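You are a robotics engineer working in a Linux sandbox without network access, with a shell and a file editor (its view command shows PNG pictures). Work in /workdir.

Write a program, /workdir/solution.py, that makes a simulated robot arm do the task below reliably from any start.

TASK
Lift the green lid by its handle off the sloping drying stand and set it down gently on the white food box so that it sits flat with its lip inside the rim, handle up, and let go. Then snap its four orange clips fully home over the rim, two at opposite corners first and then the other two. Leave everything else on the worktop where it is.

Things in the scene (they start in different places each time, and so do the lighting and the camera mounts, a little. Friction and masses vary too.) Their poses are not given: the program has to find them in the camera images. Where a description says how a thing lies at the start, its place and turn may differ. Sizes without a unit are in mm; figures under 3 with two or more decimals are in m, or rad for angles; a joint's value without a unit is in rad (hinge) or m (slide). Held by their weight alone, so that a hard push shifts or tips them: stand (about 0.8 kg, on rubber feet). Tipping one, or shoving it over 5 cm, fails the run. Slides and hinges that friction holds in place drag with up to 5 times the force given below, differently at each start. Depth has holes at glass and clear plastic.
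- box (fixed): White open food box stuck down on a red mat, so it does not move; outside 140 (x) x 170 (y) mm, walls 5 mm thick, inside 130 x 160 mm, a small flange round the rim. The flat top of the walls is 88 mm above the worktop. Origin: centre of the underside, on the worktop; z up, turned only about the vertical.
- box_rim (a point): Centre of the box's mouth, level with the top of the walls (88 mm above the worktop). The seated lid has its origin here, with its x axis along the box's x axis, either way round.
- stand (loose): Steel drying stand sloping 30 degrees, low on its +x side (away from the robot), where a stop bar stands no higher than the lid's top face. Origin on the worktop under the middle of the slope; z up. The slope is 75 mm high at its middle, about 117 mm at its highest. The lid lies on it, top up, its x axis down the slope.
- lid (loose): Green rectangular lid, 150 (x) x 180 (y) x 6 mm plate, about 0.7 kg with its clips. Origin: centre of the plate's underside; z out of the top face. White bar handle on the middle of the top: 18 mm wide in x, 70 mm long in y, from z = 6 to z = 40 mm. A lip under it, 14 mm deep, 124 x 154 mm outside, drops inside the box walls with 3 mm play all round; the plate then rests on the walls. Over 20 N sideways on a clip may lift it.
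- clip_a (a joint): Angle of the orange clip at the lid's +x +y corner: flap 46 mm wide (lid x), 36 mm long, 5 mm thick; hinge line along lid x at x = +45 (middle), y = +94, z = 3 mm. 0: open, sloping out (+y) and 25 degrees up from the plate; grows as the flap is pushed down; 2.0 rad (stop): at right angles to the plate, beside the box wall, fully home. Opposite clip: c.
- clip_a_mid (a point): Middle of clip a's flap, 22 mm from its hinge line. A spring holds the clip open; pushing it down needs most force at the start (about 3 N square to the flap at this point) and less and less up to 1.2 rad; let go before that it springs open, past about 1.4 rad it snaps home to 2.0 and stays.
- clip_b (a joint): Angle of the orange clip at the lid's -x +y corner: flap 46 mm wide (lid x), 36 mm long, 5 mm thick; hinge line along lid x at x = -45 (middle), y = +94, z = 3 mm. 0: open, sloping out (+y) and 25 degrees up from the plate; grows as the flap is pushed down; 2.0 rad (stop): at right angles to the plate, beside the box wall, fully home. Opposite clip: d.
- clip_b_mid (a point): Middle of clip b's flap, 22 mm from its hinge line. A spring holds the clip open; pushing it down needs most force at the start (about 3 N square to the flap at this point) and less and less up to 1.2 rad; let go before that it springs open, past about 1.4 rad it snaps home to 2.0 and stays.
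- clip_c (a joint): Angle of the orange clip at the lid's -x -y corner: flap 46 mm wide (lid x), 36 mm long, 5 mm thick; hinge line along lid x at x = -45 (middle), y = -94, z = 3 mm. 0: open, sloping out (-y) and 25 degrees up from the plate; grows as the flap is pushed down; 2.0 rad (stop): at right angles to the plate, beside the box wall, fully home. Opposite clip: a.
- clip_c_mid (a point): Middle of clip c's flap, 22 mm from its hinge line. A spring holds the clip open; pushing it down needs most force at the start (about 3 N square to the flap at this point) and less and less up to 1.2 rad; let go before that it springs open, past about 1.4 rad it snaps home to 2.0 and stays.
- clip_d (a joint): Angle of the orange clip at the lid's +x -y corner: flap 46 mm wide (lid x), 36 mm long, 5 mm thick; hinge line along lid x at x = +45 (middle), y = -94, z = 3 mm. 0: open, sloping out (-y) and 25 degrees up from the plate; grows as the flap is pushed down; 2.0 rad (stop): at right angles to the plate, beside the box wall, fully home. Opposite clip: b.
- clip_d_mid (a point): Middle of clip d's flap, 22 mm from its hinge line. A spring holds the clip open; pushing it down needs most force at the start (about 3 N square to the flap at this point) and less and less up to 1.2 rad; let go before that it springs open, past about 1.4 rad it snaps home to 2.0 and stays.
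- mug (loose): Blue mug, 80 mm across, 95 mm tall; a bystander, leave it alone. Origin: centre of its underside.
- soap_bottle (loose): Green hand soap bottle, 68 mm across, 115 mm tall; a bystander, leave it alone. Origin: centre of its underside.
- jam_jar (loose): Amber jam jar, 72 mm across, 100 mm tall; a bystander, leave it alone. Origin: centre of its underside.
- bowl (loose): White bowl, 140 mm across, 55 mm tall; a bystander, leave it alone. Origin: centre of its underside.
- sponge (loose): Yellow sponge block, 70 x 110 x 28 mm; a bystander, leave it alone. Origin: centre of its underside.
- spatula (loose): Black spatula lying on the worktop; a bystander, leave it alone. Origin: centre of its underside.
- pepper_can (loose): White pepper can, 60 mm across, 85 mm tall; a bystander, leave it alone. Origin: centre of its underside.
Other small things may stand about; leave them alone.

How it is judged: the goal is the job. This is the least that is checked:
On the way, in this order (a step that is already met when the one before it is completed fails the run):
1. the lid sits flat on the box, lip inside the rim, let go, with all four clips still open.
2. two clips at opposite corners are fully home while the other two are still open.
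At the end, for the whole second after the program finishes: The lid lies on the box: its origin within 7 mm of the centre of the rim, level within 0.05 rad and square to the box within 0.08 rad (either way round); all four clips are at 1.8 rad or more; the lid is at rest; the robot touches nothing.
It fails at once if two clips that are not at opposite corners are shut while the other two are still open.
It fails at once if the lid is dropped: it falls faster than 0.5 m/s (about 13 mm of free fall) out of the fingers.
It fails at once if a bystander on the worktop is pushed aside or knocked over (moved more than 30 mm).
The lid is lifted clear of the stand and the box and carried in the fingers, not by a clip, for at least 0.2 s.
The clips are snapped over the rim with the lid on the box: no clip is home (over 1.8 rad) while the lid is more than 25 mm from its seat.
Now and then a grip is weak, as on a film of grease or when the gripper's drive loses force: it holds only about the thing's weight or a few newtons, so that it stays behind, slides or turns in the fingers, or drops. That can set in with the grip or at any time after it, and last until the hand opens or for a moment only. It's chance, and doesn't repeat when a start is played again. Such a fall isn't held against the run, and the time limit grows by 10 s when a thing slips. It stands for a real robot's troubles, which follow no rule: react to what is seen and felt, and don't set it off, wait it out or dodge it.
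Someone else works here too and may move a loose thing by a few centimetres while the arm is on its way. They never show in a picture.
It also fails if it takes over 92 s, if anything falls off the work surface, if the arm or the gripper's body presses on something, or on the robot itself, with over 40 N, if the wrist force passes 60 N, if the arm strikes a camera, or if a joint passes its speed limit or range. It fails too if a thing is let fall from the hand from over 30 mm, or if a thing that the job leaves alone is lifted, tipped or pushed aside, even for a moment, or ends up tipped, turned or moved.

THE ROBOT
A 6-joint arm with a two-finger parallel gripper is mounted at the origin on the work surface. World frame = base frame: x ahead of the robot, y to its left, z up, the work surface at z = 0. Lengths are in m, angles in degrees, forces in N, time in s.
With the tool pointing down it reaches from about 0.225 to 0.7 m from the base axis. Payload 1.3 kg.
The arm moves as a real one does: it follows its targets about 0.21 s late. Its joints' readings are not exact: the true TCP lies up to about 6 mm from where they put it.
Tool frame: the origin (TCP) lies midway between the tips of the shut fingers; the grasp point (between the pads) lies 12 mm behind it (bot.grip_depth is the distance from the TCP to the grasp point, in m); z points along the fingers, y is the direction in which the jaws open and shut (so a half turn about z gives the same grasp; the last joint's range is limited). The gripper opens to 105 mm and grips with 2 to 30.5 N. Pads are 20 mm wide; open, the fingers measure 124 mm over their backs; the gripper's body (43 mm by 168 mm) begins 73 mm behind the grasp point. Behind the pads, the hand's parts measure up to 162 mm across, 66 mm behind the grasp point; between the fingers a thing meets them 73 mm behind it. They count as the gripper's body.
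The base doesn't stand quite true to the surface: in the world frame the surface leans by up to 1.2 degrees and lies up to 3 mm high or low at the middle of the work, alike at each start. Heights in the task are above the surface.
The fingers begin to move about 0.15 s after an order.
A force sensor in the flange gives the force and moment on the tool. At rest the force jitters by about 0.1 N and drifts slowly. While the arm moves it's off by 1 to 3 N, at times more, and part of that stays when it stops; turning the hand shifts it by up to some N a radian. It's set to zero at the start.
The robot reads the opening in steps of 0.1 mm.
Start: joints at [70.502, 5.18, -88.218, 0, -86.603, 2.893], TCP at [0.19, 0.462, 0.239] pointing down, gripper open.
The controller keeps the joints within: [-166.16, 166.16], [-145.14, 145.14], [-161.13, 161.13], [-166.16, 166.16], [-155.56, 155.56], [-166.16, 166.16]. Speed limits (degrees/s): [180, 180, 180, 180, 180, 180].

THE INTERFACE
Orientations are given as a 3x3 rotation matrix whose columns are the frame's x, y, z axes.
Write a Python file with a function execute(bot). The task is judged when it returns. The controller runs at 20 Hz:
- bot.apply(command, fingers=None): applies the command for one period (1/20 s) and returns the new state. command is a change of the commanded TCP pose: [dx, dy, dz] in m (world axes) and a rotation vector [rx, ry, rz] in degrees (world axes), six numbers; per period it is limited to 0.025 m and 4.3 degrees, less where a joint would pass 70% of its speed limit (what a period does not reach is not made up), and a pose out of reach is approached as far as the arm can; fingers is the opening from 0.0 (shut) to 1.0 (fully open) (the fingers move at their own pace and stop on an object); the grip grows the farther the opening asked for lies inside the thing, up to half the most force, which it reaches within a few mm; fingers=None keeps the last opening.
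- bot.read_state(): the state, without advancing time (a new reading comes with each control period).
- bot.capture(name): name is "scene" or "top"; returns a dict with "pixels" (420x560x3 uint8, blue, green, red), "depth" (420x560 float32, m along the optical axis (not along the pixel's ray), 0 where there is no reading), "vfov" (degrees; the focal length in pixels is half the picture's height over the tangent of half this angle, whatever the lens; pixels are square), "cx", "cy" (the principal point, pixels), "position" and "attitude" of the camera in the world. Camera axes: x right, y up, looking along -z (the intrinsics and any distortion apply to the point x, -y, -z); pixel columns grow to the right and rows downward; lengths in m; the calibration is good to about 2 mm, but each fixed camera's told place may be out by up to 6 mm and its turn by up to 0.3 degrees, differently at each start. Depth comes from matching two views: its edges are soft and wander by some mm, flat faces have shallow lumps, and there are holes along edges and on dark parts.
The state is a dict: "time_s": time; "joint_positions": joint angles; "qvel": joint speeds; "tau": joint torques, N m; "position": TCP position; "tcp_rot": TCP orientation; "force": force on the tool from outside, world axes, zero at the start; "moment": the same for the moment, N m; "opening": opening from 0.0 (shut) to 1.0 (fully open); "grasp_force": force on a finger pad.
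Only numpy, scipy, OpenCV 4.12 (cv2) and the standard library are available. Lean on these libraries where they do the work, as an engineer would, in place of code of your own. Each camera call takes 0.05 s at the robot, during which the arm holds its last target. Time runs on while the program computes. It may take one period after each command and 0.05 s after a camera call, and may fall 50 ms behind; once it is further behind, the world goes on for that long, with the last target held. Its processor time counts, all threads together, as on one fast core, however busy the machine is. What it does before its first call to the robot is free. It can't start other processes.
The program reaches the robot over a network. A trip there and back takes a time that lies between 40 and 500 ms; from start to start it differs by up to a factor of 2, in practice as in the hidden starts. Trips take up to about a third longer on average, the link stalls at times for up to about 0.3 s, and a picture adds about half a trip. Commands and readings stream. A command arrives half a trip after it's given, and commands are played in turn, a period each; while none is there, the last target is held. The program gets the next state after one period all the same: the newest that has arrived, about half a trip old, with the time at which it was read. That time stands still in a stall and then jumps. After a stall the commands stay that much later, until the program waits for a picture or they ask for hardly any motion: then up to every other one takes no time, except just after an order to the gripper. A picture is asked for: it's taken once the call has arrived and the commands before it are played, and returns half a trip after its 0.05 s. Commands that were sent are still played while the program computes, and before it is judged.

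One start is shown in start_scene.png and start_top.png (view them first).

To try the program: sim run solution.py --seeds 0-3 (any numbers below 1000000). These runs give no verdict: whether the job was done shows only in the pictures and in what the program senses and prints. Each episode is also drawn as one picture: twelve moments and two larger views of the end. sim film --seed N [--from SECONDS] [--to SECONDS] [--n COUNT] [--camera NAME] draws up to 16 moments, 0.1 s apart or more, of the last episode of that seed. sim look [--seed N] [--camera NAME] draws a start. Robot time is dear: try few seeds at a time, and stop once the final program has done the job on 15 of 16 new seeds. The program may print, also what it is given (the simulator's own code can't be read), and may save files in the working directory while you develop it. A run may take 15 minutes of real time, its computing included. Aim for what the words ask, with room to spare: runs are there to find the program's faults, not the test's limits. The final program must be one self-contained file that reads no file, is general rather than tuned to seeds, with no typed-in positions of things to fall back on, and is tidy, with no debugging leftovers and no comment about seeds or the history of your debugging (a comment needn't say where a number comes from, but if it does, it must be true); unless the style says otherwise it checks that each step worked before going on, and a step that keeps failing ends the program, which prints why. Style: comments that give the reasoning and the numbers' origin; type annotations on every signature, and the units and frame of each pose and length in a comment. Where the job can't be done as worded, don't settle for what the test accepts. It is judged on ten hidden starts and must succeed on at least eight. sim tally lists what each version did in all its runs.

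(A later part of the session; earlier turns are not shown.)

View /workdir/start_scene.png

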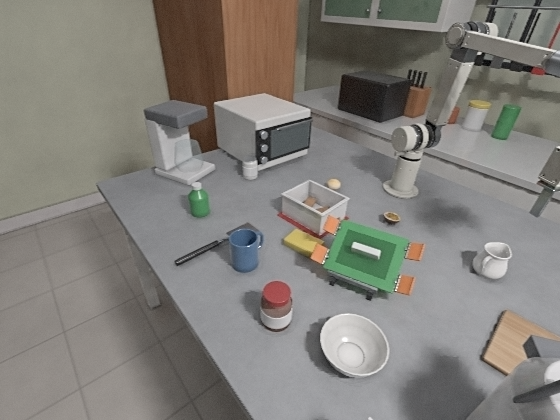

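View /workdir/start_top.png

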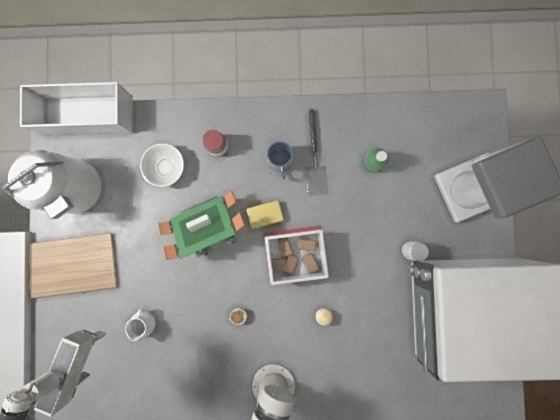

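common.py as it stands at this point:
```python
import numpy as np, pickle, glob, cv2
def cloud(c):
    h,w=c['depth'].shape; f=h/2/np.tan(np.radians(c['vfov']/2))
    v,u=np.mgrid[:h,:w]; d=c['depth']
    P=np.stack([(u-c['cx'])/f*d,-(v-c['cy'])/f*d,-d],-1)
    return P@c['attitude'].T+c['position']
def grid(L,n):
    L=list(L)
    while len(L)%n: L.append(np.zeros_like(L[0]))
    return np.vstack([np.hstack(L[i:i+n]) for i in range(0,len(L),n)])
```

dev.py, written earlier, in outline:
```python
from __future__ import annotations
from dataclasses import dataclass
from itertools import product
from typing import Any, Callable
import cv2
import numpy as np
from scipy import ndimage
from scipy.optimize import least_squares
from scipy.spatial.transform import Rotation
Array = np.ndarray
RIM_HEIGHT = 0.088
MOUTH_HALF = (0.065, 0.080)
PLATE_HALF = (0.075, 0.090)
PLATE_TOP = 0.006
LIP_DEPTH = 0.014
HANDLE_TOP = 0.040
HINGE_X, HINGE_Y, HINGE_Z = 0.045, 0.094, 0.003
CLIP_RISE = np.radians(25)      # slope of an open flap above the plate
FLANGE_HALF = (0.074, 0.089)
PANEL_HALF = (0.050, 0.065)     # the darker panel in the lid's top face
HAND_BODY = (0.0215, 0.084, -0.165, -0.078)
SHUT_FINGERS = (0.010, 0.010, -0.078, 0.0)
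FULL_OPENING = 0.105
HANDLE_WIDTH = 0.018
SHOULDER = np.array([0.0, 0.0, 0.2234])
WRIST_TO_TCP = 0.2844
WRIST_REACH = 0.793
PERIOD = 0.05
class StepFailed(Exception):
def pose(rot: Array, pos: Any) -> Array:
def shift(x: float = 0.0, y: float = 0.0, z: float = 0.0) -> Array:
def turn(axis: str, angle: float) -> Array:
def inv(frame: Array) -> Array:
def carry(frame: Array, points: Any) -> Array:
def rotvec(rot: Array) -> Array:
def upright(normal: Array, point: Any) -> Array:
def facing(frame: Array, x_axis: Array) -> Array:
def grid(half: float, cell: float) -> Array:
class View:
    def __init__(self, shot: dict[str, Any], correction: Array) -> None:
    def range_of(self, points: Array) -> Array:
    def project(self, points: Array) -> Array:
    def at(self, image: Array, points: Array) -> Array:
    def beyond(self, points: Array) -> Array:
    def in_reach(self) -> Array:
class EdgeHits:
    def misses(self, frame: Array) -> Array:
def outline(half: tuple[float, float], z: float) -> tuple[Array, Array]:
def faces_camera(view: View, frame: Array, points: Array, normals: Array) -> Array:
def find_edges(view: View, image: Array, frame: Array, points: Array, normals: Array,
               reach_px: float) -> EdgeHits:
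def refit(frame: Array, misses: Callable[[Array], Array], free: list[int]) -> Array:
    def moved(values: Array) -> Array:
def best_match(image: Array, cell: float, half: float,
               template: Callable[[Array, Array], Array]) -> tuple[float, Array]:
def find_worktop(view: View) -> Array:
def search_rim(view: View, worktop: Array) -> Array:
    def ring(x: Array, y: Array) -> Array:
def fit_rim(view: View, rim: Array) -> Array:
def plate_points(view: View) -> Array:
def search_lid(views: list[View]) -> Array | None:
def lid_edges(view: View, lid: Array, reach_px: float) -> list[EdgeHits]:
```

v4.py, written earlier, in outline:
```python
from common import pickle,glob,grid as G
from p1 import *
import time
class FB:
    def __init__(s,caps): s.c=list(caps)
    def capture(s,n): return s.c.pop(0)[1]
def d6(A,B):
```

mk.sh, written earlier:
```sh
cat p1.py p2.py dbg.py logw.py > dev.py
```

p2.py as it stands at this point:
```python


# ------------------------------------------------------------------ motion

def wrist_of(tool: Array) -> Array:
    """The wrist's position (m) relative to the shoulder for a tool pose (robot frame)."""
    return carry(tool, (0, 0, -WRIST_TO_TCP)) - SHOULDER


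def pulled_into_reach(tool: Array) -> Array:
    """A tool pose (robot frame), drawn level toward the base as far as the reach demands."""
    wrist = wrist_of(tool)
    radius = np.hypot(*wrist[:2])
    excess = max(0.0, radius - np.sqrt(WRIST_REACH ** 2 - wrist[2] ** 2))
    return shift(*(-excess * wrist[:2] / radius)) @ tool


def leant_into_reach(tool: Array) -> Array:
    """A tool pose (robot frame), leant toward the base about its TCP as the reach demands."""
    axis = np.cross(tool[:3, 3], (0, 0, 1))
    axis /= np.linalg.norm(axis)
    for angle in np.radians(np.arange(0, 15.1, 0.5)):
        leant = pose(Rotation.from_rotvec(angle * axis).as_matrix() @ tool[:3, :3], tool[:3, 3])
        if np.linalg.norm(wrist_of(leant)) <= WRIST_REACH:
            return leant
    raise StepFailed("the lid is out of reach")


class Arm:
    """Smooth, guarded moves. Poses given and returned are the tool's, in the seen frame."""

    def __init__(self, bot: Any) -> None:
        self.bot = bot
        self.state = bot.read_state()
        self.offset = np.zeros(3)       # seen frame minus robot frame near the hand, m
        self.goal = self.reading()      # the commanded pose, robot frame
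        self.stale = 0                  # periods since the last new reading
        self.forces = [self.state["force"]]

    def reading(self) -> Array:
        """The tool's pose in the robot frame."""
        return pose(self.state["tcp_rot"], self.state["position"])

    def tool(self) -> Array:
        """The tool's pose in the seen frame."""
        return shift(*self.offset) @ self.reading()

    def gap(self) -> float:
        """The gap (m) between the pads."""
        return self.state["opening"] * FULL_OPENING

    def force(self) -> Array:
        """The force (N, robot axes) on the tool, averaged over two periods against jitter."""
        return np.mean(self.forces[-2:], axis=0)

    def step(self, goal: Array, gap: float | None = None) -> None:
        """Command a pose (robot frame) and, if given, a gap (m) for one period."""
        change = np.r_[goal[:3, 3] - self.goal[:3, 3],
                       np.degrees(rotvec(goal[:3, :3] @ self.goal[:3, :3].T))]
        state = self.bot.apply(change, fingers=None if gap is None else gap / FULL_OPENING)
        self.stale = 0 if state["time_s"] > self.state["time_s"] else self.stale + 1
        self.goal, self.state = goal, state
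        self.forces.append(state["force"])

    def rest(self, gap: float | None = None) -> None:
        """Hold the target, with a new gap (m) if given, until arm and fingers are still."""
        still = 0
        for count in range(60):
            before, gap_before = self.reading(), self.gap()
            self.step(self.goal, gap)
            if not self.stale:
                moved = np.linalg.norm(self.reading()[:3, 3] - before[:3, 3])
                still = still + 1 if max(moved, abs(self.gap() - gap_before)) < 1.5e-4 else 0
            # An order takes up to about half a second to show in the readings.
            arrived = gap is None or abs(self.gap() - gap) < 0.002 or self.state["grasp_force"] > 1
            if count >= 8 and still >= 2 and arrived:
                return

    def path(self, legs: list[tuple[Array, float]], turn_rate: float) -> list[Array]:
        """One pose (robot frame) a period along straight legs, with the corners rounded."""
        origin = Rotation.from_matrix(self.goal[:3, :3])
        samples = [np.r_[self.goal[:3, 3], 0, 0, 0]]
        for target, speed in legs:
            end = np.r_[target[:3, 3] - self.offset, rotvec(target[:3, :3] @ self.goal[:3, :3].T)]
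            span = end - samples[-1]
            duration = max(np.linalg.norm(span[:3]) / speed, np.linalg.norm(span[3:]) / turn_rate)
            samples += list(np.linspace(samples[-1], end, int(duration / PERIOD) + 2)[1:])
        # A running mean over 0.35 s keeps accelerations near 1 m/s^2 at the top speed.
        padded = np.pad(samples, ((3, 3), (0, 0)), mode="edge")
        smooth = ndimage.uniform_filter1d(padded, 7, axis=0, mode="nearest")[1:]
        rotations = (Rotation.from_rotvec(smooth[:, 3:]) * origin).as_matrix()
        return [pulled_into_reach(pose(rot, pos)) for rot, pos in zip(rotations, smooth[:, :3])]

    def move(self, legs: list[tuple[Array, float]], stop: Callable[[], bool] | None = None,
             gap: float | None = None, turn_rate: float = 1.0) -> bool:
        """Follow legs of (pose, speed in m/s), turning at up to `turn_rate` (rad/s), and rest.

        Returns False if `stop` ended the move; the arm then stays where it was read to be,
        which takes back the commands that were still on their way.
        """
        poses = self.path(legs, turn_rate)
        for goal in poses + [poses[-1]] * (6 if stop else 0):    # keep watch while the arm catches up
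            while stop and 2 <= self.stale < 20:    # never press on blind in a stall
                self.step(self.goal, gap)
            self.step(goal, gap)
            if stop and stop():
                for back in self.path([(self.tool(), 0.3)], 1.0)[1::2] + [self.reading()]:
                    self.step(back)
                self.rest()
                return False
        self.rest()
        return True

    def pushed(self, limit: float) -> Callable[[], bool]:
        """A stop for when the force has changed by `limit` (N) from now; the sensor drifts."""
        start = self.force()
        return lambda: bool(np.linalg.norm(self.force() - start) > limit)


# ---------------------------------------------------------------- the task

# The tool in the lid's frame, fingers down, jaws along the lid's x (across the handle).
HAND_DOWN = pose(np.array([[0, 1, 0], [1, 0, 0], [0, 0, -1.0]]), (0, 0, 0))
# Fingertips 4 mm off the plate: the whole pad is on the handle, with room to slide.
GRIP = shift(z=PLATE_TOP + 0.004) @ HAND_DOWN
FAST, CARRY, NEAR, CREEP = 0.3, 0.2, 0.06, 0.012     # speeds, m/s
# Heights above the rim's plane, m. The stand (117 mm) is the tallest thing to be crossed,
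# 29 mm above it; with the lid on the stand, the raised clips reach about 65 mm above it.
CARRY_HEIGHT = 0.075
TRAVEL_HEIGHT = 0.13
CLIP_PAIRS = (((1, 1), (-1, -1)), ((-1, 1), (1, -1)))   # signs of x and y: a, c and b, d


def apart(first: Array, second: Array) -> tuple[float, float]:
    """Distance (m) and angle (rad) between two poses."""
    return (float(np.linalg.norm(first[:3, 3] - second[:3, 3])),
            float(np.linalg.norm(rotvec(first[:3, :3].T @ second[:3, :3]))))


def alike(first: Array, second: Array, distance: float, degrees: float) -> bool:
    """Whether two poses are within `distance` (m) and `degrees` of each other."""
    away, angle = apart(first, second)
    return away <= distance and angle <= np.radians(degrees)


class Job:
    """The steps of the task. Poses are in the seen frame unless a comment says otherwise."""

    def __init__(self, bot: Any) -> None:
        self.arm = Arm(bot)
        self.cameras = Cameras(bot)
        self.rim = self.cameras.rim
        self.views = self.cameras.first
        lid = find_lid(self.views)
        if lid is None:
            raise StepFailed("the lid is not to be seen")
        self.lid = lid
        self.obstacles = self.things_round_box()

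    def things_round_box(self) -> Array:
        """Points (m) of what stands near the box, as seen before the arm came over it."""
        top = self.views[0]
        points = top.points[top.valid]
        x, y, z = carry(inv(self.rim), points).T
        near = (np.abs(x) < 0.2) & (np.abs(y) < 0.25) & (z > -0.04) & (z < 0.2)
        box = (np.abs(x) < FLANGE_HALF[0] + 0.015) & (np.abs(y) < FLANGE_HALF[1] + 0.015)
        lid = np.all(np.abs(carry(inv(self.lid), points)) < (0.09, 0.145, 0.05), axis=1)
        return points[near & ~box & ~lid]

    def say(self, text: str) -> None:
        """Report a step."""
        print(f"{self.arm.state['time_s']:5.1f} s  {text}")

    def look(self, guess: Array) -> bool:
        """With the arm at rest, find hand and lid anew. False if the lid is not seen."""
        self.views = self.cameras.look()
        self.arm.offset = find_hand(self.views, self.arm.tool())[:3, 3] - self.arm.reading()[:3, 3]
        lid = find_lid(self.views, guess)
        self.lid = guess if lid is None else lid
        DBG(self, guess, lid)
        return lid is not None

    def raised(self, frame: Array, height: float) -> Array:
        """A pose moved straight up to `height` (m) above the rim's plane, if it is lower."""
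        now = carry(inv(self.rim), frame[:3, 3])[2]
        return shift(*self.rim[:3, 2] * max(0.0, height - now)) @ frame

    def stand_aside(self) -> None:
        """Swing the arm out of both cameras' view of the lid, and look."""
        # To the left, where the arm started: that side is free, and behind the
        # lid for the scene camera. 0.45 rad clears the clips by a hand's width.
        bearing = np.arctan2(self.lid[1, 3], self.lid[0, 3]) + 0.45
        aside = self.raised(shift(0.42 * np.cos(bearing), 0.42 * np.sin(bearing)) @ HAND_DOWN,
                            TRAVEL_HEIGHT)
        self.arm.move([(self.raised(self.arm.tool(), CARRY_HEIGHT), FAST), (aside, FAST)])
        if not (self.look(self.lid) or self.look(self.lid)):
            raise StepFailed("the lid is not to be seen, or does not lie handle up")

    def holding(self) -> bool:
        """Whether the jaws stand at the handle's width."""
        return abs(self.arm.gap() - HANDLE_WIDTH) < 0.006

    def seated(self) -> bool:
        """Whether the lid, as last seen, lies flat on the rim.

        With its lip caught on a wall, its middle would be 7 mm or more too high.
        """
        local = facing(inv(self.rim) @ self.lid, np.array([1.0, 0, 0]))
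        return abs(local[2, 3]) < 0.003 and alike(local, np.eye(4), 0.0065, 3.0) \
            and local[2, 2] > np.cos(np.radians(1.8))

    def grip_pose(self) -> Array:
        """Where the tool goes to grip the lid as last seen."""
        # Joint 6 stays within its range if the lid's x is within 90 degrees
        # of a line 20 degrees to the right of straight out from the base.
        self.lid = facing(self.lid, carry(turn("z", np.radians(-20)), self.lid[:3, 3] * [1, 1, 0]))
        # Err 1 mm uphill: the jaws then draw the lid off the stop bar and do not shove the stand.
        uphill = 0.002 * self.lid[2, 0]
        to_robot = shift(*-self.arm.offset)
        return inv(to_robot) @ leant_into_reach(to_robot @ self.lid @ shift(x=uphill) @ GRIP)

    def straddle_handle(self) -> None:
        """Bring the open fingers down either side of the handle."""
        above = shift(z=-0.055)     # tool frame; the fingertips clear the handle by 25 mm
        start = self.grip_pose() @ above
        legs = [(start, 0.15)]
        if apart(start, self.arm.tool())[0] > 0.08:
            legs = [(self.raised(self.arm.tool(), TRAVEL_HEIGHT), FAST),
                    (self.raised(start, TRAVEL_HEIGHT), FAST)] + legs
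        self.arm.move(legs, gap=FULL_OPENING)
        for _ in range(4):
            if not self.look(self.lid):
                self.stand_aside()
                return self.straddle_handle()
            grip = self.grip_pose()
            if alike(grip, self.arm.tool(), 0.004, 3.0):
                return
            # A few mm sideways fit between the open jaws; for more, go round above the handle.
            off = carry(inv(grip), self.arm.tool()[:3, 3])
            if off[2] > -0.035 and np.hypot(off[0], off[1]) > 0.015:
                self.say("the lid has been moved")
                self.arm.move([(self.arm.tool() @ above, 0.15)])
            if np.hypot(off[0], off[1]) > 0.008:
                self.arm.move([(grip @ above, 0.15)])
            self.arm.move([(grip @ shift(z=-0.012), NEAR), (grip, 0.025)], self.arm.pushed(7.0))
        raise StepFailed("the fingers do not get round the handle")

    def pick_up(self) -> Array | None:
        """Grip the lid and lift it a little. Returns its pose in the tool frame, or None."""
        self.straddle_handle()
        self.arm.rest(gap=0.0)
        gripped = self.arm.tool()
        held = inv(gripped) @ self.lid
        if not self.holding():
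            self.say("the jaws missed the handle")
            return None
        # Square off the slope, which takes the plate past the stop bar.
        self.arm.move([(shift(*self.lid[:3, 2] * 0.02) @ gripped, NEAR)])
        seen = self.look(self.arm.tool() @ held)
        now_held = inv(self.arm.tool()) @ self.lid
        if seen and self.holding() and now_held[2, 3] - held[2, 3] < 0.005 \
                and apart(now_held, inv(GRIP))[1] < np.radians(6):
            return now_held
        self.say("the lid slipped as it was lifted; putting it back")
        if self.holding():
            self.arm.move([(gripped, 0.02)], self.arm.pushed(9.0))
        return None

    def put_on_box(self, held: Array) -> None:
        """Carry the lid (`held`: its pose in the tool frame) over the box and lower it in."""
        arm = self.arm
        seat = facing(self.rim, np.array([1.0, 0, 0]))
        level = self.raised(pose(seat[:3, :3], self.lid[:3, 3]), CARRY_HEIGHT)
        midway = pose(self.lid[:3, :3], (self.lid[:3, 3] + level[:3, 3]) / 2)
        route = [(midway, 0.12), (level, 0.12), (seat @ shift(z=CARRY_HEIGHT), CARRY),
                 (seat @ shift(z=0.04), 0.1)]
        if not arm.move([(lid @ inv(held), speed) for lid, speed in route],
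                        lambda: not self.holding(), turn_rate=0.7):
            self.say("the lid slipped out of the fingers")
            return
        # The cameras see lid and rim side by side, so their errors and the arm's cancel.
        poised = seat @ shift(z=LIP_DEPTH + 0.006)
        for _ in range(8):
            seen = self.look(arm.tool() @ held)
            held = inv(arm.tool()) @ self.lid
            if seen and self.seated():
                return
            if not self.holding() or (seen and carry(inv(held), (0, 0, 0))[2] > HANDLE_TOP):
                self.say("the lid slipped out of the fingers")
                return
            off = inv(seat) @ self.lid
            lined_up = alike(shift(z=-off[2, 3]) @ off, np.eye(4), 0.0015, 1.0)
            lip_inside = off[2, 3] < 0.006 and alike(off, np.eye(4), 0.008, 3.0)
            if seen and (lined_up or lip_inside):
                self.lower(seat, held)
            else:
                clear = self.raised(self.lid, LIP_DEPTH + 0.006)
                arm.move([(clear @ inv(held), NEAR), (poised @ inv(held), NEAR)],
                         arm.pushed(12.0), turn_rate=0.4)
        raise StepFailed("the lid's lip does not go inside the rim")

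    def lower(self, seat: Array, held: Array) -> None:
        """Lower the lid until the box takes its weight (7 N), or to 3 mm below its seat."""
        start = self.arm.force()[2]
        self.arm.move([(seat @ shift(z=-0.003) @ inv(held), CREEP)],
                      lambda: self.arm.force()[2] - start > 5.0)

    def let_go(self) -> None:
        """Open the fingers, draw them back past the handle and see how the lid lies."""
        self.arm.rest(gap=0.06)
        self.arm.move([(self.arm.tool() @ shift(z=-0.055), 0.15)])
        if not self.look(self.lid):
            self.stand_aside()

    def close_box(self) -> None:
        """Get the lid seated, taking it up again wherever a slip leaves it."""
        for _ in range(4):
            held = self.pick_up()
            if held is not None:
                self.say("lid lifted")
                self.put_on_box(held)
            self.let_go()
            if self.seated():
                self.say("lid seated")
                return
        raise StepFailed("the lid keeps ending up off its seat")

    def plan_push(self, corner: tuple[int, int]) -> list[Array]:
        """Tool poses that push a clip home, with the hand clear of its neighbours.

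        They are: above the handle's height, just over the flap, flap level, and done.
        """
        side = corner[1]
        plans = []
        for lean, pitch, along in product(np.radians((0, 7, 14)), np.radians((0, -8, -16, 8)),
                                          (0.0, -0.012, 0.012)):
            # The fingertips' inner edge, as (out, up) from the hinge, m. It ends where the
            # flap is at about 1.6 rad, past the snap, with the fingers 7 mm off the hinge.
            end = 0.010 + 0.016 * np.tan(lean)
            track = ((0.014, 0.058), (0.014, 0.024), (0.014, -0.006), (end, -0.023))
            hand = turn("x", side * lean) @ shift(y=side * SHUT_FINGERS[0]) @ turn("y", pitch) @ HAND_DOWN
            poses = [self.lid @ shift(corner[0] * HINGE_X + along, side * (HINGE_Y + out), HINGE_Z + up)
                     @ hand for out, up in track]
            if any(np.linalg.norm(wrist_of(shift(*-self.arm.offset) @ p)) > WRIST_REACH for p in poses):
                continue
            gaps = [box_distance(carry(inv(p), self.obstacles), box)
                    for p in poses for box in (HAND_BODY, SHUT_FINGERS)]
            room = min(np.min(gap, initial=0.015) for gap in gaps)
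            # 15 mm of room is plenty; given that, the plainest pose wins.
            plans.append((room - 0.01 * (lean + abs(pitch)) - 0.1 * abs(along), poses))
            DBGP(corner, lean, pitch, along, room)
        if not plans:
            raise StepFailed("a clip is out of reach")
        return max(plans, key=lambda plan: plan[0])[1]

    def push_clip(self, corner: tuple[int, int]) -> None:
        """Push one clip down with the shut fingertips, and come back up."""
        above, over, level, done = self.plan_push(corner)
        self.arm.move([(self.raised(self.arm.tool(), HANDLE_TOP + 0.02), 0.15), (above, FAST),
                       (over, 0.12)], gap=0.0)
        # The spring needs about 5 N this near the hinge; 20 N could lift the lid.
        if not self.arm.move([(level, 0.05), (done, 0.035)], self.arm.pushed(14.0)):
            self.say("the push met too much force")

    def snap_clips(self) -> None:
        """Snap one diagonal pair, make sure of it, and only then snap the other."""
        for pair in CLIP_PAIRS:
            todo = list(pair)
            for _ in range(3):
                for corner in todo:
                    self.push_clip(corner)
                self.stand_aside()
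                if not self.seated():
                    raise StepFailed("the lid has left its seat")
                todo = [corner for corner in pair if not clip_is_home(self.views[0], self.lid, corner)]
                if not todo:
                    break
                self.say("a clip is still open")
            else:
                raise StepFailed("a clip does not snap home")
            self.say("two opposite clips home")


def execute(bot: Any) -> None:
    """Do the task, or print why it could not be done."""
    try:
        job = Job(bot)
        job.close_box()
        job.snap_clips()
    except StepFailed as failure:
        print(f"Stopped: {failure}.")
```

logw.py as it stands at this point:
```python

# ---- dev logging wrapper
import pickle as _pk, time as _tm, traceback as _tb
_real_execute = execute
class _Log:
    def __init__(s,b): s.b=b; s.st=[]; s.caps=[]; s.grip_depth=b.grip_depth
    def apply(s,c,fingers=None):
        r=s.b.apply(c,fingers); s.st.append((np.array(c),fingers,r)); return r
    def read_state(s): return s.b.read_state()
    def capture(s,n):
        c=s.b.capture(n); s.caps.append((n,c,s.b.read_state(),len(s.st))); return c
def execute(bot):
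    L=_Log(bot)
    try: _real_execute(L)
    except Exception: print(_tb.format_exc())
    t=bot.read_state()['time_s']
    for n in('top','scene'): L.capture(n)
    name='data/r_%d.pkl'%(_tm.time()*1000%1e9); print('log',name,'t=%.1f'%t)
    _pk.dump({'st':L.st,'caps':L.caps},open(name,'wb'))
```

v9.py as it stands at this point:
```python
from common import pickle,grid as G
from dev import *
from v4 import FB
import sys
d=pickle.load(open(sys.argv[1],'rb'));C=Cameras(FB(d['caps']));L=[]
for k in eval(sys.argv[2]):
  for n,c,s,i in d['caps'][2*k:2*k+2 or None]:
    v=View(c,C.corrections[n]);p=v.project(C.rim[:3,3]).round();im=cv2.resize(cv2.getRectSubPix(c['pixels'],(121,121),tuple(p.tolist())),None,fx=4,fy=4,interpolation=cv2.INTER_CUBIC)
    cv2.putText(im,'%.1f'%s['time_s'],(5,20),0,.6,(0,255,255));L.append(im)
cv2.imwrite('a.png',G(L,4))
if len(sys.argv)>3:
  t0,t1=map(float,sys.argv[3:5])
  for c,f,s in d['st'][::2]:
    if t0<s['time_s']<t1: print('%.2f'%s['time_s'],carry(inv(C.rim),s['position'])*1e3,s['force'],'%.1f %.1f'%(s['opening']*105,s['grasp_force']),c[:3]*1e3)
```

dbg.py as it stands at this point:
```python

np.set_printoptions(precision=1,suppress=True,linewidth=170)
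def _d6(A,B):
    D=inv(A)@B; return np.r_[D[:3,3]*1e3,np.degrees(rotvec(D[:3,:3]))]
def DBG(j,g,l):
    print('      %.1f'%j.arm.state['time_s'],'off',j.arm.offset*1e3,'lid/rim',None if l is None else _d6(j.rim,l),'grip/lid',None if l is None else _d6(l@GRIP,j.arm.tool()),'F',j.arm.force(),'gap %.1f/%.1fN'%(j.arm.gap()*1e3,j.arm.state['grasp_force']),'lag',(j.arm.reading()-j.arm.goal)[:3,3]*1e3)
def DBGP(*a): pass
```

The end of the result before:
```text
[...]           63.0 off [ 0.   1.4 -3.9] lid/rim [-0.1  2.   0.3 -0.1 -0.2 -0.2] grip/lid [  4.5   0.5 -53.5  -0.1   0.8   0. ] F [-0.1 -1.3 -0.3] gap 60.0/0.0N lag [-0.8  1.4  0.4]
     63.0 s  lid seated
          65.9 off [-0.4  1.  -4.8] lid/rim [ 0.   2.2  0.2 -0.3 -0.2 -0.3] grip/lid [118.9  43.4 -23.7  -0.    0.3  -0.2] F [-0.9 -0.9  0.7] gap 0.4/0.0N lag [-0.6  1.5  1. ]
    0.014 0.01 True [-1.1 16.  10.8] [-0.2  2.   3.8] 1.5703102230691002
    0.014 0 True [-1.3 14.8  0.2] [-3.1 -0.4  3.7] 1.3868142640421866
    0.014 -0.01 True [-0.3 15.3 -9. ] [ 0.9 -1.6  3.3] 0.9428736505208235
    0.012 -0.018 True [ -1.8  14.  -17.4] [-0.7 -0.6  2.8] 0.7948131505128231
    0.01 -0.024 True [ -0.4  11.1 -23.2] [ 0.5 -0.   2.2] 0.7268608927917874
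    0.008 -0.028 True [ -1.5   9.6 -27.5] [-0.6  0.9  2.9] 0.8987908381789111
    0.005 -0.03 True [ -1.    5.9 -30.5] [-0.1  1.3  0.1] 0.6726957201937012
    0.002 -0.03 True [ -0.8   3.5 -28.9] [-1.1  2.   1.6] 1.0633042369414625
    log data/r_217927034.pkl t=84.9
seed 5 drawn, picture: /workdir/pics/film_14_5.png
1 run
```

```bash
cd /workdir; rm data/r_217927034.pkl; python - <<'E'
s=open('p2.py').read()
s=s.replace("""        self.rest()
        return True
""","""        self.rest()
        # The controller drops what a period cannot do, so start the next move from the facts.
        self.goal = self.reading()
        return True
""")
open('p2.py','w').write(s)
s=open('logw.py').read()
s=s.replace("    _pk.dump({'st':L.st,'caps':L.caps},open(name,'wb'))","""    import zlib
    with open(name,'wb') as f: _pk.dump({'st':L.st,'n':len(L.caps)},f)
    for k,(n,c,s,i) in enumerate(L.caps):
        c=dict(c); c['depth']=(c['depth']*1e4).clip(0,65535).astype('u2')
        with open(name+'.%d'%k,'wb') as f: _pk.dump((n,c,s,i),f)""")
open('logw.py','w').write(s)
s=open('common.py').read()
s+='''
def load(name):
    d=pickle.load(open(name,'rb'))
    if 'n' in d:
        d['caps']=[pickle.load(open(name+'.%d'%k,'rb')) for k in range(d['n'])]
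        for c in d['caps']: c[1]['depth']=c[1]['depth'].astype('f4')/1e4
    return d
'''
open('common.py','w').write(s)
s=open('v9.py').read().replace("import pickle,","import load,").replace("pickle.load(open(sys.argv[1],'rb'))","load(sys.argv[1])")
open('v9.py','w').write(s)
E
df -h . | tail -1; sh mk.sh; cat p1.py p2.py dbg.py e2.py logw.py > dev2.py; sim run dev2.py --seeds 5
```

```text
/dev/vda        252G  2.4G   79G   3% /
seed 5: ran (50.56 s, 3.16 s of it while the program computed)
  peaks (forces smoothed over 0.04 s; joint_speed as a share of its limit): {'wrist_N': 9.2, 'joint_speed': 0.61}
  printed:
          5.8 off [-0.6  2.1 -2.4] lid/rim [ 217.6 -407.1   -0.4    5.    29.9  -18.2] grip/lid [  2.5  -2.3 -51.8   0.    0.1   0.2] F [ 3.9 -2.8  0.4] gap 105.0/0.0N lag [0. 0. 0.]
          8.9 off [-0.1  1.6 -1.3] lid/rim [ 217.5 -407.    -0.3    4.9   30.   -18.3] grip/lid [-0.3 -0.7 -1.   0.   0.1 -0.1] F [ 4.1 -2.1  0.8] gap 105.0/0.0N lag [0. 0. 0.]
          11.9 off [-0.6  1.5 -1.9] lid/rim [ 227.  -410.4   16.1    5.4   30.7  -17.5] grip/lid [-0.4 -1.6 -0.7 -0.7 -0.1  0.7] F [ 2.9 -1.6 -7.9] gap 18.0/15.2N lag [0. 0. 0.]
     11.9 s  lid lifted
          17.6 off [-0.4  1.4 -4.2] lid/rim [-3.3 -1.8 38.2  0.1 -0.4 -0.5] grip/lid [ 1.2  2.2 -0.7 -0.3 -0.1  0.2] F [-0.4 -0.6 -7.9] gap 18.0/15.2N lag [0. 0. 0.]
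          19.9 off [-0.8  1.3 -3.8] lid/rim [ 0.1  0.  20.1 -0.1  0.1  0. ] grip/lid [ 1.2  1.7 -0.9 -0.4 -0.1  0.3] F [ 0.2 -1.  -7. ] gap 18.0/15.2N lag [0. 0. 0.]
          23.7 off [-0.6  1.3 -4. ] lid/rim [ 1.3  0.6  0.1  0.1 -0.2 -0.2] grip/lid [ 1.3  2.  -0.8 -0.4  0.   0.1] F [-3.5 -3.   5.5] gap 18.0/15.3N lag [ 0.5  0.3 -0. ]
          26.7 off [-0.2  1.2 -3.8] lid/rim [ 1.1  0.3  0.3 -0.  -0.2 -0.2] grip/lid [  0.9   1.1 -55.3  -0.2  -0.1   0.1] F [-0.2 -0.6 -0.3] gap 60.0/0.0N lag [0. 0. 0.]
     26.7 s  lid seated
          29.6 off [ 0.   1.3 -4.3] lid/rim [ 1.2  0.4  0.3 -0.1 -0.1 -0.4] grip/lid [118.2  44.9 -23.3  -0.1   0.1  -0.3] F [-0.6 -1.1  0.6] gap 0.4/0.0N lag [0. 0. 0.]
    0.014 0.01 True [-0.5 14.7  9.7] [0.9 2.1 3.8] 1.4796210137501475
    0.014 0 True [ 0.1 12.6 -0.4] [-2.4 -1.2  4. ] 1.5390523843073822
    0.014 -0.01 True [ 1.  14.5 -9.4] [ 1.6 -0.7  2.6] 0.9189014047115052
    0.012 -0.018 True [ -1.5  12.6 -18.4] [-0.4 -0.6  2.9] 0.9398033495835989
    0.01 -0.024 True [  1.2   9.3 -23.7] [-0.6  0.   2.9] 0.8005401155236314
    0.008 -0.028 True [ -0.5   7.8 -28.6] [0.3 0.2 2.4] 0.5298415714747762
    0.005 -0.03 True [ -0.6   4.8 -30.5] [-0.6 -0.3 -0.1] 0.0
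    0.002 -0.03 True [  0.7   2.7 -28.9] [-0.6 -0.3  0.3] 0.0
    log data/r_218002466.pkl t=48.6
seed 5 drawn, picture: /workdir/pics/film_15_5.png
1 run
```

```bash
cd /workdir; cat > v10.py <<'E'
from common import load,grid as G
from dev import *
from v4 import FB
import sys
d=load(sys.argv[1]);C=Cameras(FB(d['caps']));L=[]
lid=C.rim@shift(.0012,.0004,.0003)
for n,c,s,i in d['caps'][17::2][:10]:
    v=View(c,C.corrections[n]);h=carry(lid,[.045,.105,0]);p=v.project(h).round();k=10;H=28
    im=cv2.resize(cv2.getRectSubPix(c['pixels'],(2*H+1,2*H+1),tuple(p.tolist())),None,fx=k,fy=k,interpolation=cv2.INTER_CUBIC)
    f=lambda P:((v.project(P)-p+H+.5)*k-.5).round().astype(int)
    for a in np.arange(0,2.01,.2):
        sl=CLIP_RISE-a;q=f(carry(lid,[.068,.094+.036*np.cos(sl),.003+.036*np.sin(sl)]));cv2.circle(im,tuple(q.tolist()),2,(255,255,0),-1)
    cv2.circle(im,tuple(f(carry(lid,[.068,.094,.003])).tolist()),2,(255,255,0),-1)
    T=shift(0,.0013,-.004)@pose(s['tcp_rot'],s['position'])
    cv2.polylines(im,[f(carry(T,[[.01,.01,0],[.01,-.01,0],[-.01,-.01,0],[-.01,.01,0]]))],True,(255,0,255))
    L.append(im)
cv2.imwrite('a.png',G(L,4))
E
python v10.py data/r_218002466.pkl
```

View /workdir/a.png

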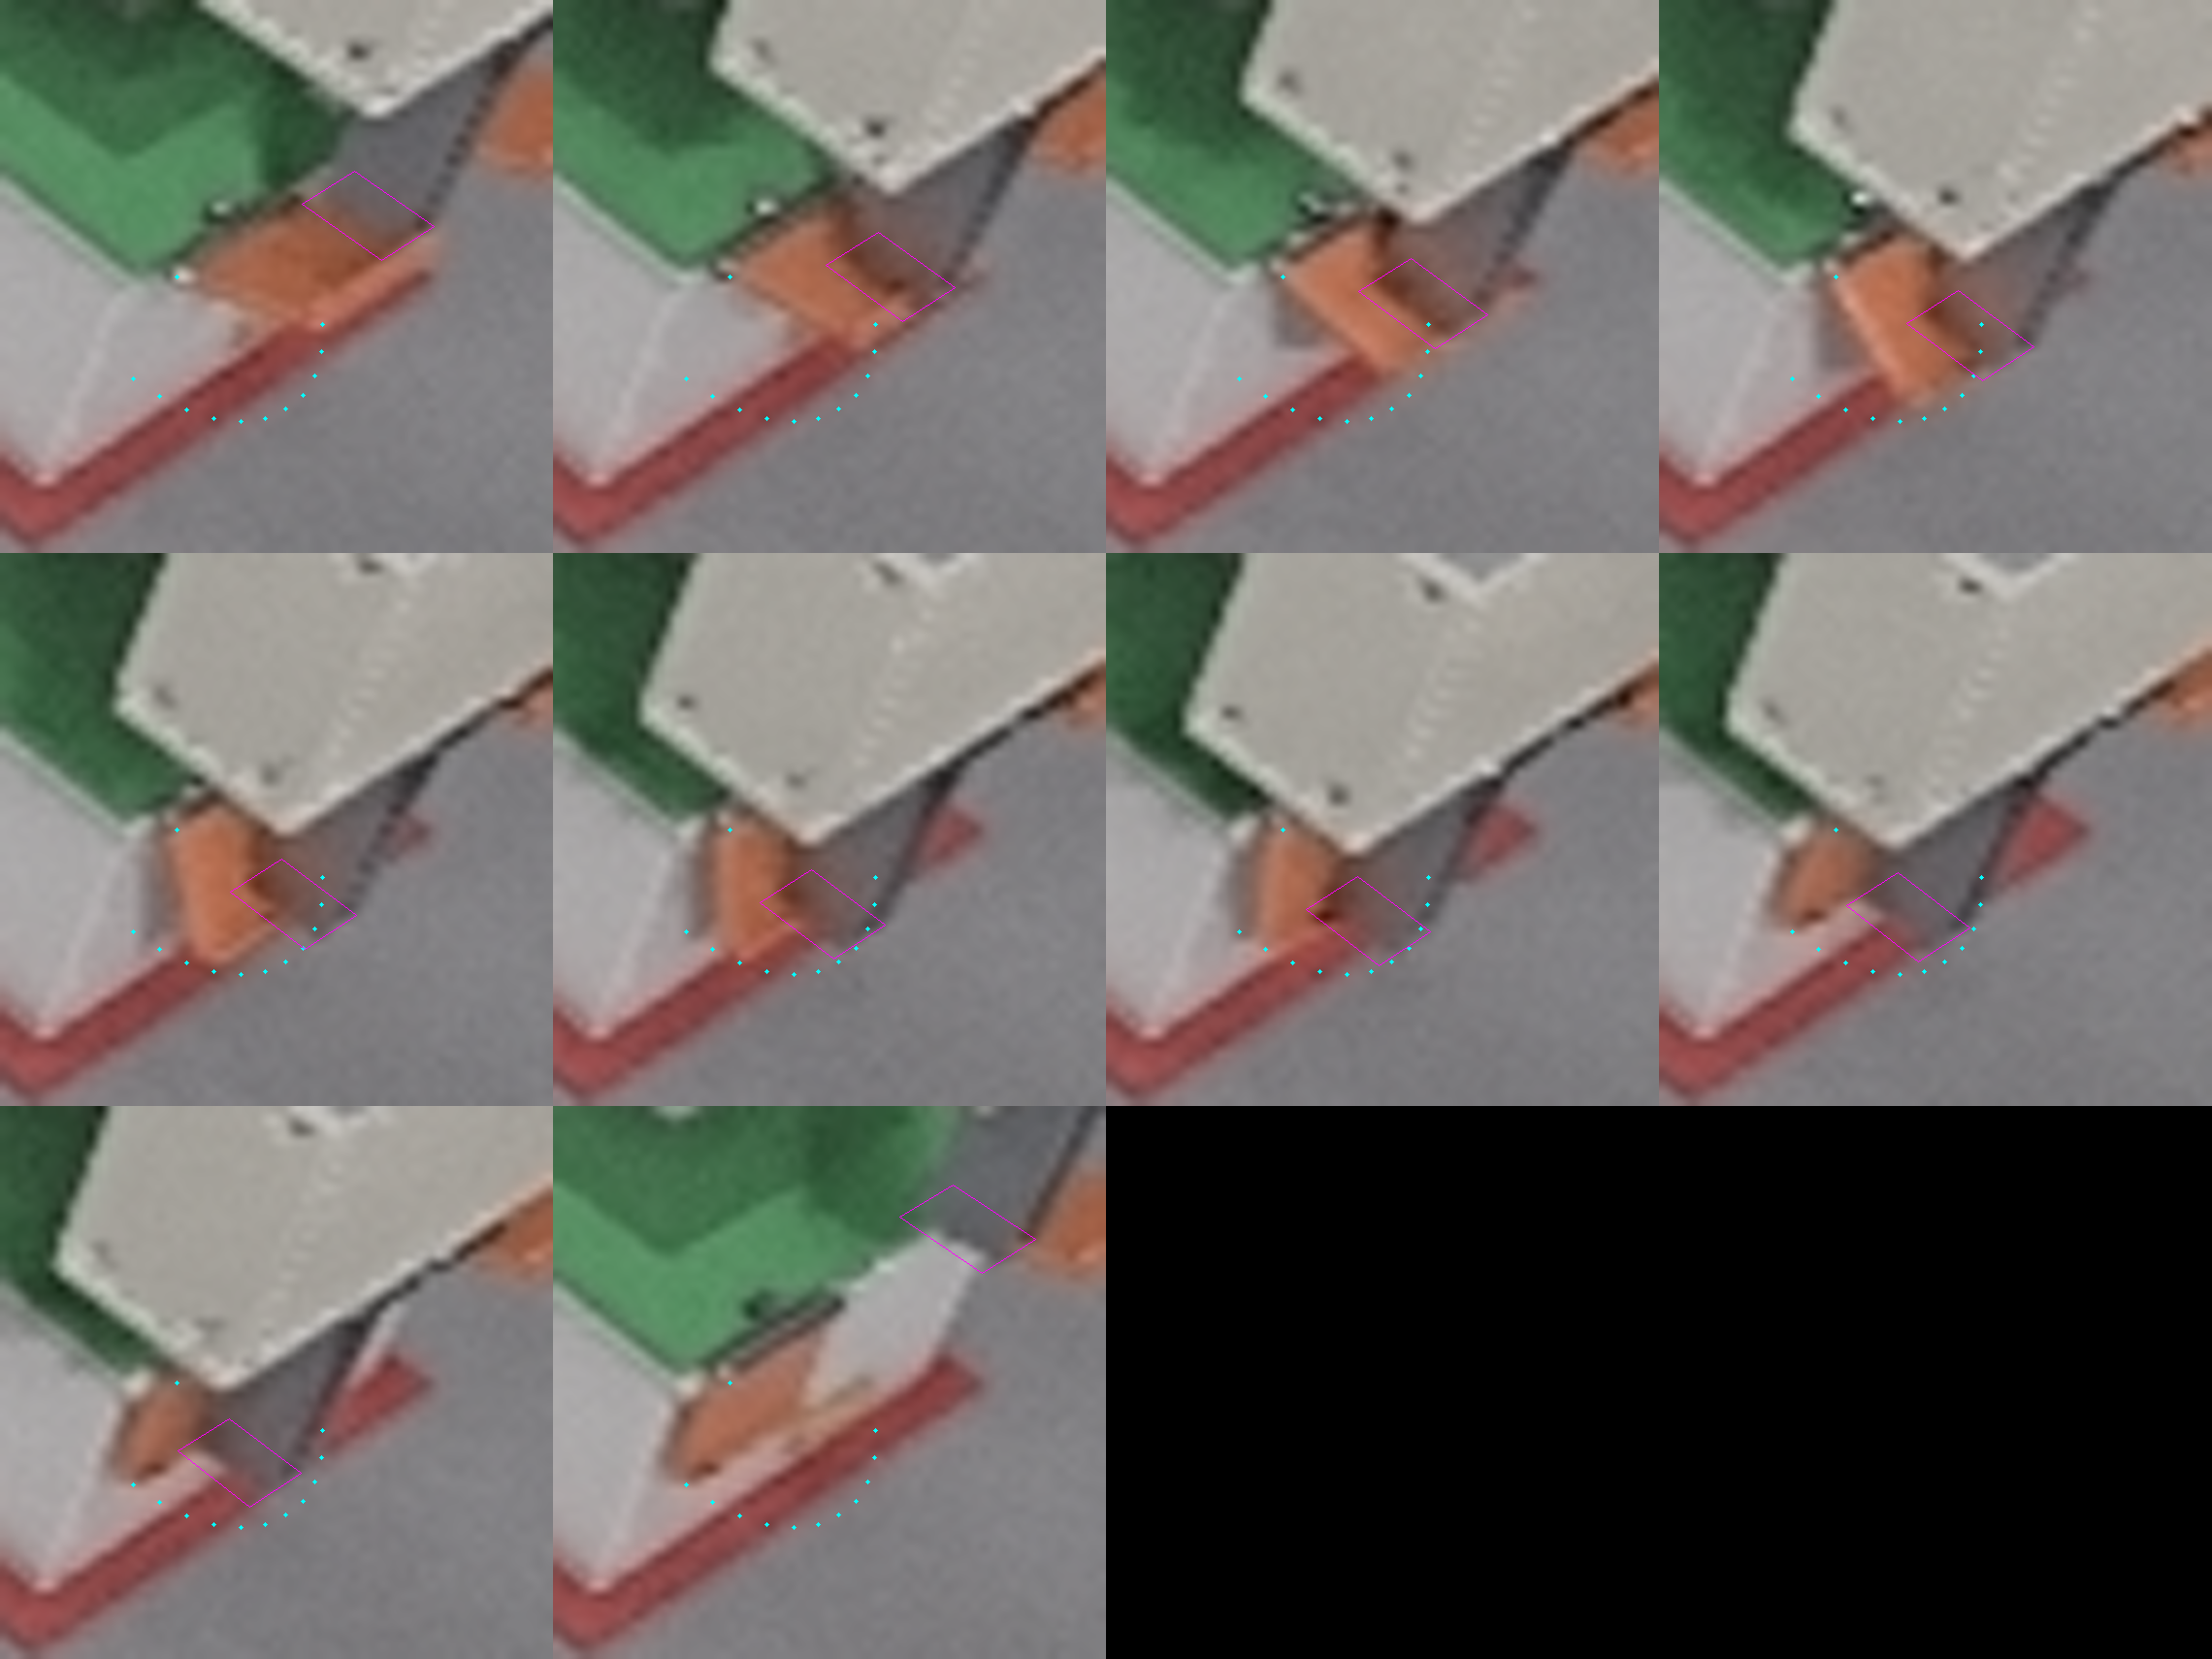

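```bash
cd /workdir; python - <<'E'
s=open('p2.py').read()
a=s.index("    def plan_push"); b=s.index("    def snap_clips")
s=s[:a]+'''    def plan_push(self, corner: tuple[int, int], extra: float) -> list[Array]:
        """Tool poses along PUSH_TRACK for a clip, ending `extra` (m) farther in.

        The hand may lean over the lid, pitch and move along the flap to stay
        within reach and clear of the box's neighbours.
        """
        side = corner[1]
        plans = []
        for lean, pitch, along in product(np.radians((0, 7, 14)), np.radians((0, -8, -16, 8)),
                                          (0.0, -0.012, 0.012)):
            poses = []
            for out, up in PUSH_TRACK[:-1] + [np.subtract(PUSH_TRACK[-1], (extra, 0))]:
                # Below the hinge, the fingers straighten up so as not to lie on it.
                tilt = min(lean, np.arctan2(max(0.0, out - 0.004), -up))
                poses.append(self.lid @ shift(corner[0] * HINGE_X + along, side * (HINGE_Y + out), HINGE_Z + up)
                             @ turn("x", side * tilt) @ shift(y=side * SHUT_FINGERS[0])
                             @ turn("y", pitch) @ HAND_DOWN)
            if any(np.linalg.norm(wrist_of(shift(*-self.arm.offset) @ p)) > WRIST_REACH for p in poses):
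                continue
            room = sum(np.min(box_distance(carry(inv(p), self.obstacles), box), initial=0.012)
                       for p in poses for box in (HAND_BODY, SHUT_FINGERS))
            # 12 mm of room is plenty; given that, the plainest pose wins.
            plans.append((room - 0.01 * (lean + abs(pitch)) - 0.1 * abs(along), poses))
            DBGP(corner, lean, pitch, along, room, plans, [[np.min(box_distance(carry(inv(p), self.obstacles), box), initial=0.099) for p in poses] for box in (HAND_BODY, SHUT_FINGERS)])
        if not plans:
            raise StepFailed("a clip is out of reach")
        DBGQ()
        return max(plans, key=lambda plan: plan[0])[1]

    def push_clip(self, corner: tuple[int, int], extra: float) -> None:
        """Push one clip home with the shut fingertips, `extra` (m) farther than usual."""
        above, over, level, steep, home = self.plan_push(corner, extra)
        self.arm.move(self.way_out + [(above, FAST), (over, 0.12)], gap=0.0)
        # The spring needs up to about 6 N this near the hinge; 20 N could lift the lid.
        self.arm.move([(level, 0.06), (steep, 0.04), (home, 0.025)], self.arm.pushed(12.0))
        # Back off before rising, so that the fingers do not drag the flap open again.
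        self.way_out = [(steep, 0.04), (level, 0.15), (above, 0.2)]

'''+s[b:]
s=s.replace("""            for _ in range(3):
                for corner in todo:
                    self.push_clip(corner)
""","""            for extra in (0.0, 0.002, 0.004):
                for corner in todo:
                    self.push_clip(corner, extra)
""")
s=s.replace("""        self.arm.move([(self.raised(self.arm.tool(), CARRY_HEIGHT), FAST), (aside, FAST)])
""","""        last = self.way_out[-1][0] if self.way_out else self.arm.tool()
        self.arm.move(self.way_out + [(self.raised(last, TRAVEL_HEIGHT - 0.03), FAST), (aside, FAST)])
        self.way_out = []
""")
s=s.replace("""        self.obstacles = self.things_round_box()
""","""        self.obstacles = self.things_round_box()
        self.way_out: list[tuple[Array, float]] = []    # legs that the next move starts with
""")
s=s.replace("""CLIP_PAIRS =""","""# The fingertips' inner edge as (out, up) from a clip's hinge, m: above the handle's height,
# just over the open flap, then round the hinge. In trials a flap still pushed back
# at about 1.7 rad, so the track ends at the face of the flap when it is home.
PUSH_TRACK = [(0.014, 0.060), (0.014, 0.026), (0.014, -0.006), (0.011, -0.022), (0.0025, -0.028)]
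CLIP_PAIRS =""")
s=s.replace("self.path([(self.tool(), 0.3)], 1.0)[1::2] + [self.reading()]","self.path([(self.tool(), 0.2)], turn_rate)")
open('p2.py','w').write(s)
s=open('dbg.py').read().replace("def DBGP(*a): pass","""_P=[]
def DBGP(c,l,p,a,r,plans,g): _P.append((plans[-1][0],c,np.degrees([l,p]),a,np.array(g).ravel()*1e3))
def DBGQ():
    b=max(_P,key=lambda x:x[0]); _P.clear()
    if b[4].min()<20 or b[2].any(): print('      plan',*b[1:])""")
open('dbg.py','w').write(s)
E
sh mk.sh; sim run dev.py --seeds 0,4,10
```

```text
seed 0: ran (55.21 s, 3.29 s of it while the program computed)
  peaks (forces smoothed over 0.04 s; joint_speed as a share of its limit): {'wrist_N': 8.68, 'joint_speed': 0.48}
  printed:
          4.3 off [-0.1  1.2 -0.3] lid/rim [-155.7  351.2   -1.5   -7.2   29.2   26.6] grip/lid [  1.   -0.1 -55.6   0.2   0.1   0.1] F [-7.7 -2.3  1.1] gap 105.0/0.0N lag [0. 0. 0.]
          7.3 off [-0.5  1.3  0.5] lid/rim [-155.2  350.7   -1.2   -6.9   29.    26.6] grip/lid [ 1.1 -1.6  0.1  0.2 -0.2  0. ] F [-8.1 -1.9  1.1] gap 105.0/0.0N lag [0. 0. 0.]
          9.9 off [-0.4  1.3  0.7] lid/rim [-148.   354.8   14.7   -5.5   29.1   26.5] grip/lid [ 0.2 -0.3 -1.7  0.3 -1.6  0.4] F [-8.4 -3.3 -7.1] gap 18.0/15.2N lag [0. 0. 0.]
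      9.9 s  lid lifted
          15.3 off [ 0.7  1.9 -1.9] lid/rim [ 0.4  0.6 38.3 -0.1 -0.  -0.1] grip/lid [ 0.7  0.6 -1.4  0.3 -1.5  0.3] F [-4.8 -0.3 -7.3] gap 18.0/15.2N lag [0. 0. 0.]
          20.7 off [-0.   1.7 -2.1] lid/rim [ 0.6 -0.1 -0.3 -0.1 -0.1 -0.3] grip/lid [ 0.5  0.1 -1.   0.2 -1.5 -0. ] F [-8.1  0.4  3.4] gap 18.0/15.3N lag [ 0. -0. -0.]
          23.5 off [ 0.7  1.5 -1.7] lid/rim [ 0.9  0.  -0.2  0.2 -0.2 -0.1] grip/lid [  1.4   0.2 -53.5   0.5  -1.7   0.2] F [-4.9  0.2 -0.4] gap 60.0/0.0N lag [0. 0. 0.]
     23.5 s  lid seated
          37.7 off [1.6 3.  0.2] lid/rim [ 1.1  0.7 -0.2  0.1 -0.1 -1.2] grip/lid [ 260.5 -231.6 -124.7   -0.2   -1.2    9.9] F [-2.7 -0.6  0.3] gap 0.4/0.0N lag [0. 0. 0.]
     37.7 s  two opposite clips home
          52.7 off [1.2 2.4 0.2] lid/rim [ 1.6  1.8 -0.   0.1 -0.1  0.2] grip/lid [ 262.5 -228.5 -120.1   -0.1   -1.3   11.3] F [-2.7 -0.5 -0.4] gap 0.4/0.0N lag [0. 0. 0.]
     52.7 s  two opposite clips home
    log data/r_218172459.pkl t=53.4
seed 4: ran (59.29 s, 3.43 s of it while the program computed)
  peaks (forces smoothed over 0.04 s; joint_speed as a share of its limit): {'wrist_N': 9.8, 'joint_speed': 0.59}
  printed:
          5.4 off [-4.9  1.4 -3.5] lid/rim [ 16.6 289.1  -0.8  -2.6  29.8   9.8] grip/lid [  2.5 -25.5 -37.7  -0.1  -0.    0.1] F [ 2.5 -0.6  1.1] gap 105.0/0.0N lag [0. 0. 0.]
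          9.6 off [-3.7  1.1 -4.1] lid/rim [ 16.4 289.4  -0.7  -2.4  29.8   9.4] grip/lid [-0.6  0.5 -0.3  0.1 -0.4 -0.4] F [ 3.  -1.1  1.6] gap 105.0/0.0N lag [0. 0. 0.]
          12.8 off [-2.7  1.2 -4.5] lid/rim [ 22.7 289.6  16.4  -2.7  30.1   9.8] grip/lid [-0.2  0.4 -0.3 -0.1 -0.1 -0.1] F [ 2.8 -0.5 -8. ] gap 18.0/15.2N lag [0. 0. 0.]
     12.8 s  lid lifted
          17.7 off [-2.   1.5 -4.4] lid/rim [ 0.6  1.4 40.3 -0.1 -0.1  0.1] grip/lid [-1.1  0.6 -0.5 -0.1  0.1  0.1] F [ 1.4  0.2 -8. ] gap 18.0/15.2N lag [0. 0. 0.]
          20.0 off [-1.5  1.2 -4.4] lid/rim [-0.1 -0.1 19.7  0.3 -0.2  0.1] grip/lid [-1.3  1.3 -0.7  0.1 -0.2  0.1] F [ 0.8  0.4 -8.1] gap 18.0/15.2N lag [0. 0. 0.]
          24.2 off [-1.3  1.2 -4.5] lid/rim [ 1.3 -0.1  0.3  0.2 -0.4 -0.2] grip/lid [-1.2  1.3 -0.1  0.2 -0.5 -0. ] F [-2.8  0.9  4.3] gap 18.0/15.2N lag [ 0.3 -0.1 -0. ]
          27.4 off [-1.9  1.8 -4.1] lid/rim [ 0.7 -0.5 -0.1  0.3 -0.1 -0.4] grip/lid [  0.5   0.2 -53.6   0.3  -0.4  -0.3] F [1.1 0.1 0.2] gap 60.0/0.0N lag [0. 0. 0.]
     27.4 s  lid seated
          41.6 off [-1.   1.6 -4. ] lid/rim [ 0.7 -0.1  0.  -0.  -0.  -1.7] grip/lid [ 207.9 -179.3 -121.    -0.4   -0.8  -13.7] F [ 2.1 -1.6 -0.2] gap 0.4/0.0N lag [0. 0. 0.]
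     41.6 s  two opposite clips home
          56.3 off [-1.2  2.3 -3.9] lid/rim [ 1.2  0.9  0.2  0.1 -0.1 -0.6] grip/lid [ 211.4 -177.1 -121.    -0.3   -0.9  -12.7] F [ 2.  -1.3 -0.2] gap 0.4/0.0N lag [0. 0. 0.]
     56.3 s  two opposite clips home
    log data/r_218175881.pkl t=57.2
seed 10: ran (60.18 s, 3.52 s of it while the program computed)
  peaks (forces smoothed over 0.04 s; joint_speed as a share of its limit): {'wrist_N': 10.28, 'joint_speed': 0.43}
  printed:
          5.0 off [ 1.4  2.4 -4.1] lid/rim [-146.   449.    -1.4   -3.4   29.8   13.9] grip/lid [  3.    2.2 -52.7  -0.2  -0.7  -1.1] F [-1.3 -1.2  1.2] gap 105.0/0.0N lag [0. 0. 0.]
          8.3 off [ 1.2  2.7 -4.8] lid/rim [-146.3  449.1   -1.1   -3.6   29.9   13.4] grip/lid [-0.  -0.3  1.1 -0.2  0.  -0.5] F [-0.7 -1.1  1.8] gap 105.0/0.0N lag [0. 0. 0.]
          11.5 off [-1.8  2.3 -2. ] lid/rim [-137.6  451.6   16.4   -3.2   29.7   13.4] grip/lid [ 0.1 -2.3  0.4 -0.1 -0.3 -0.5] F [-1.  -1.  -8.1] gap 18.0/15.1N lag [0. 0. 0.]
     11.5 s  lid lifted
          17.4 off [ 1.1  2.5 -6.1] lid/rim [ 0.1  2.  37.3 -1.2 -0.3  1.1] grip/lid [-1.4  0.9  1.2  0.1  0.9  0.7] F [-0.7 -0.7 -8.8] gap 18.0/15.1N lag [0. 0. 0.]
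          19.7 off [ 1.1  2.6 -6. ] lid/rim [ 0.   0.1 20.   0.1 -0.1  0.1] grip/lid [-1.5  0.8  1.3  0.3  0.8  0.8] F [-0.4 -0.5 -8.5] gap 18.0/15.1N lag [0. 0. 0.]
          23.7 off [ 0.5  3.  -5.7] lid/rim [ 0.9 -0.   0.  -0.1 -0.2 -0.4] grip/lid [-1.5  0.2  1.4  0.3  0.8  0.4] F [-4.2  1.1  3.7] gap 18.0/15.2N lag [0. 0. 0.]
          27.0 off [ 2.5  2.  -5.2] lid/rim [ 0.8 -0.1 -0.1  0.1 -0.5 -0.6] grip/lid [ -2.1   1.5 -47.7   1.    0.7   0.2] F [-0.4 -0.4 -0.9] gap 60.0/0.0N lag [0. 0. 0.]
     27.0 s  lid seated
          plan (-1, -1) [0. 0.] 0.0 [85.2 76.4 44.4 28.9 26.3 46.3 30.7 15.2 11.6 16.6]
          41.6 off [ 2.5  3.6 -3.6] lid/rim [ 1.   0.9  0.4 -0.  -0.1 -1.3] grip/lid [ 250.2 -243.2 -123.    -0.1   -0.9  -11.4] F [-0.1 -1.8 -0.4] gap 0.4/0.0N lag [0. 0. 0.]
     41.6 s  two opposite clips home
          plan (1, -1) [7. 0.] 0.012 [99.  81.6 50.4 36.5 27.7 54.2 34.4 20.6 18.3 20.5]
          57.1 off [ 2.3  3.5 -3.9] lid/rim [ 1.2  1.5  0.2 -0.1 -0.3 -0.5] grip/lid [ 250.8 -240.6 -119.8    0.4   -0.8  -10.5] F [-0.2 -1.6  0.3] gap 0.4/0.0N lag [0. 0. 0.]
     57.1 s  two opposite clips home
    log data/r_218176816.pkl t=58.1
seed 0 drawn, picture: /workdir/pics/film_18_0.png
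seed 4 drawn, picture: /workdir/pics/film_18_4.png
seed 10 drawn, picture: /workdir/pics/film_18_10.png
3 run
```

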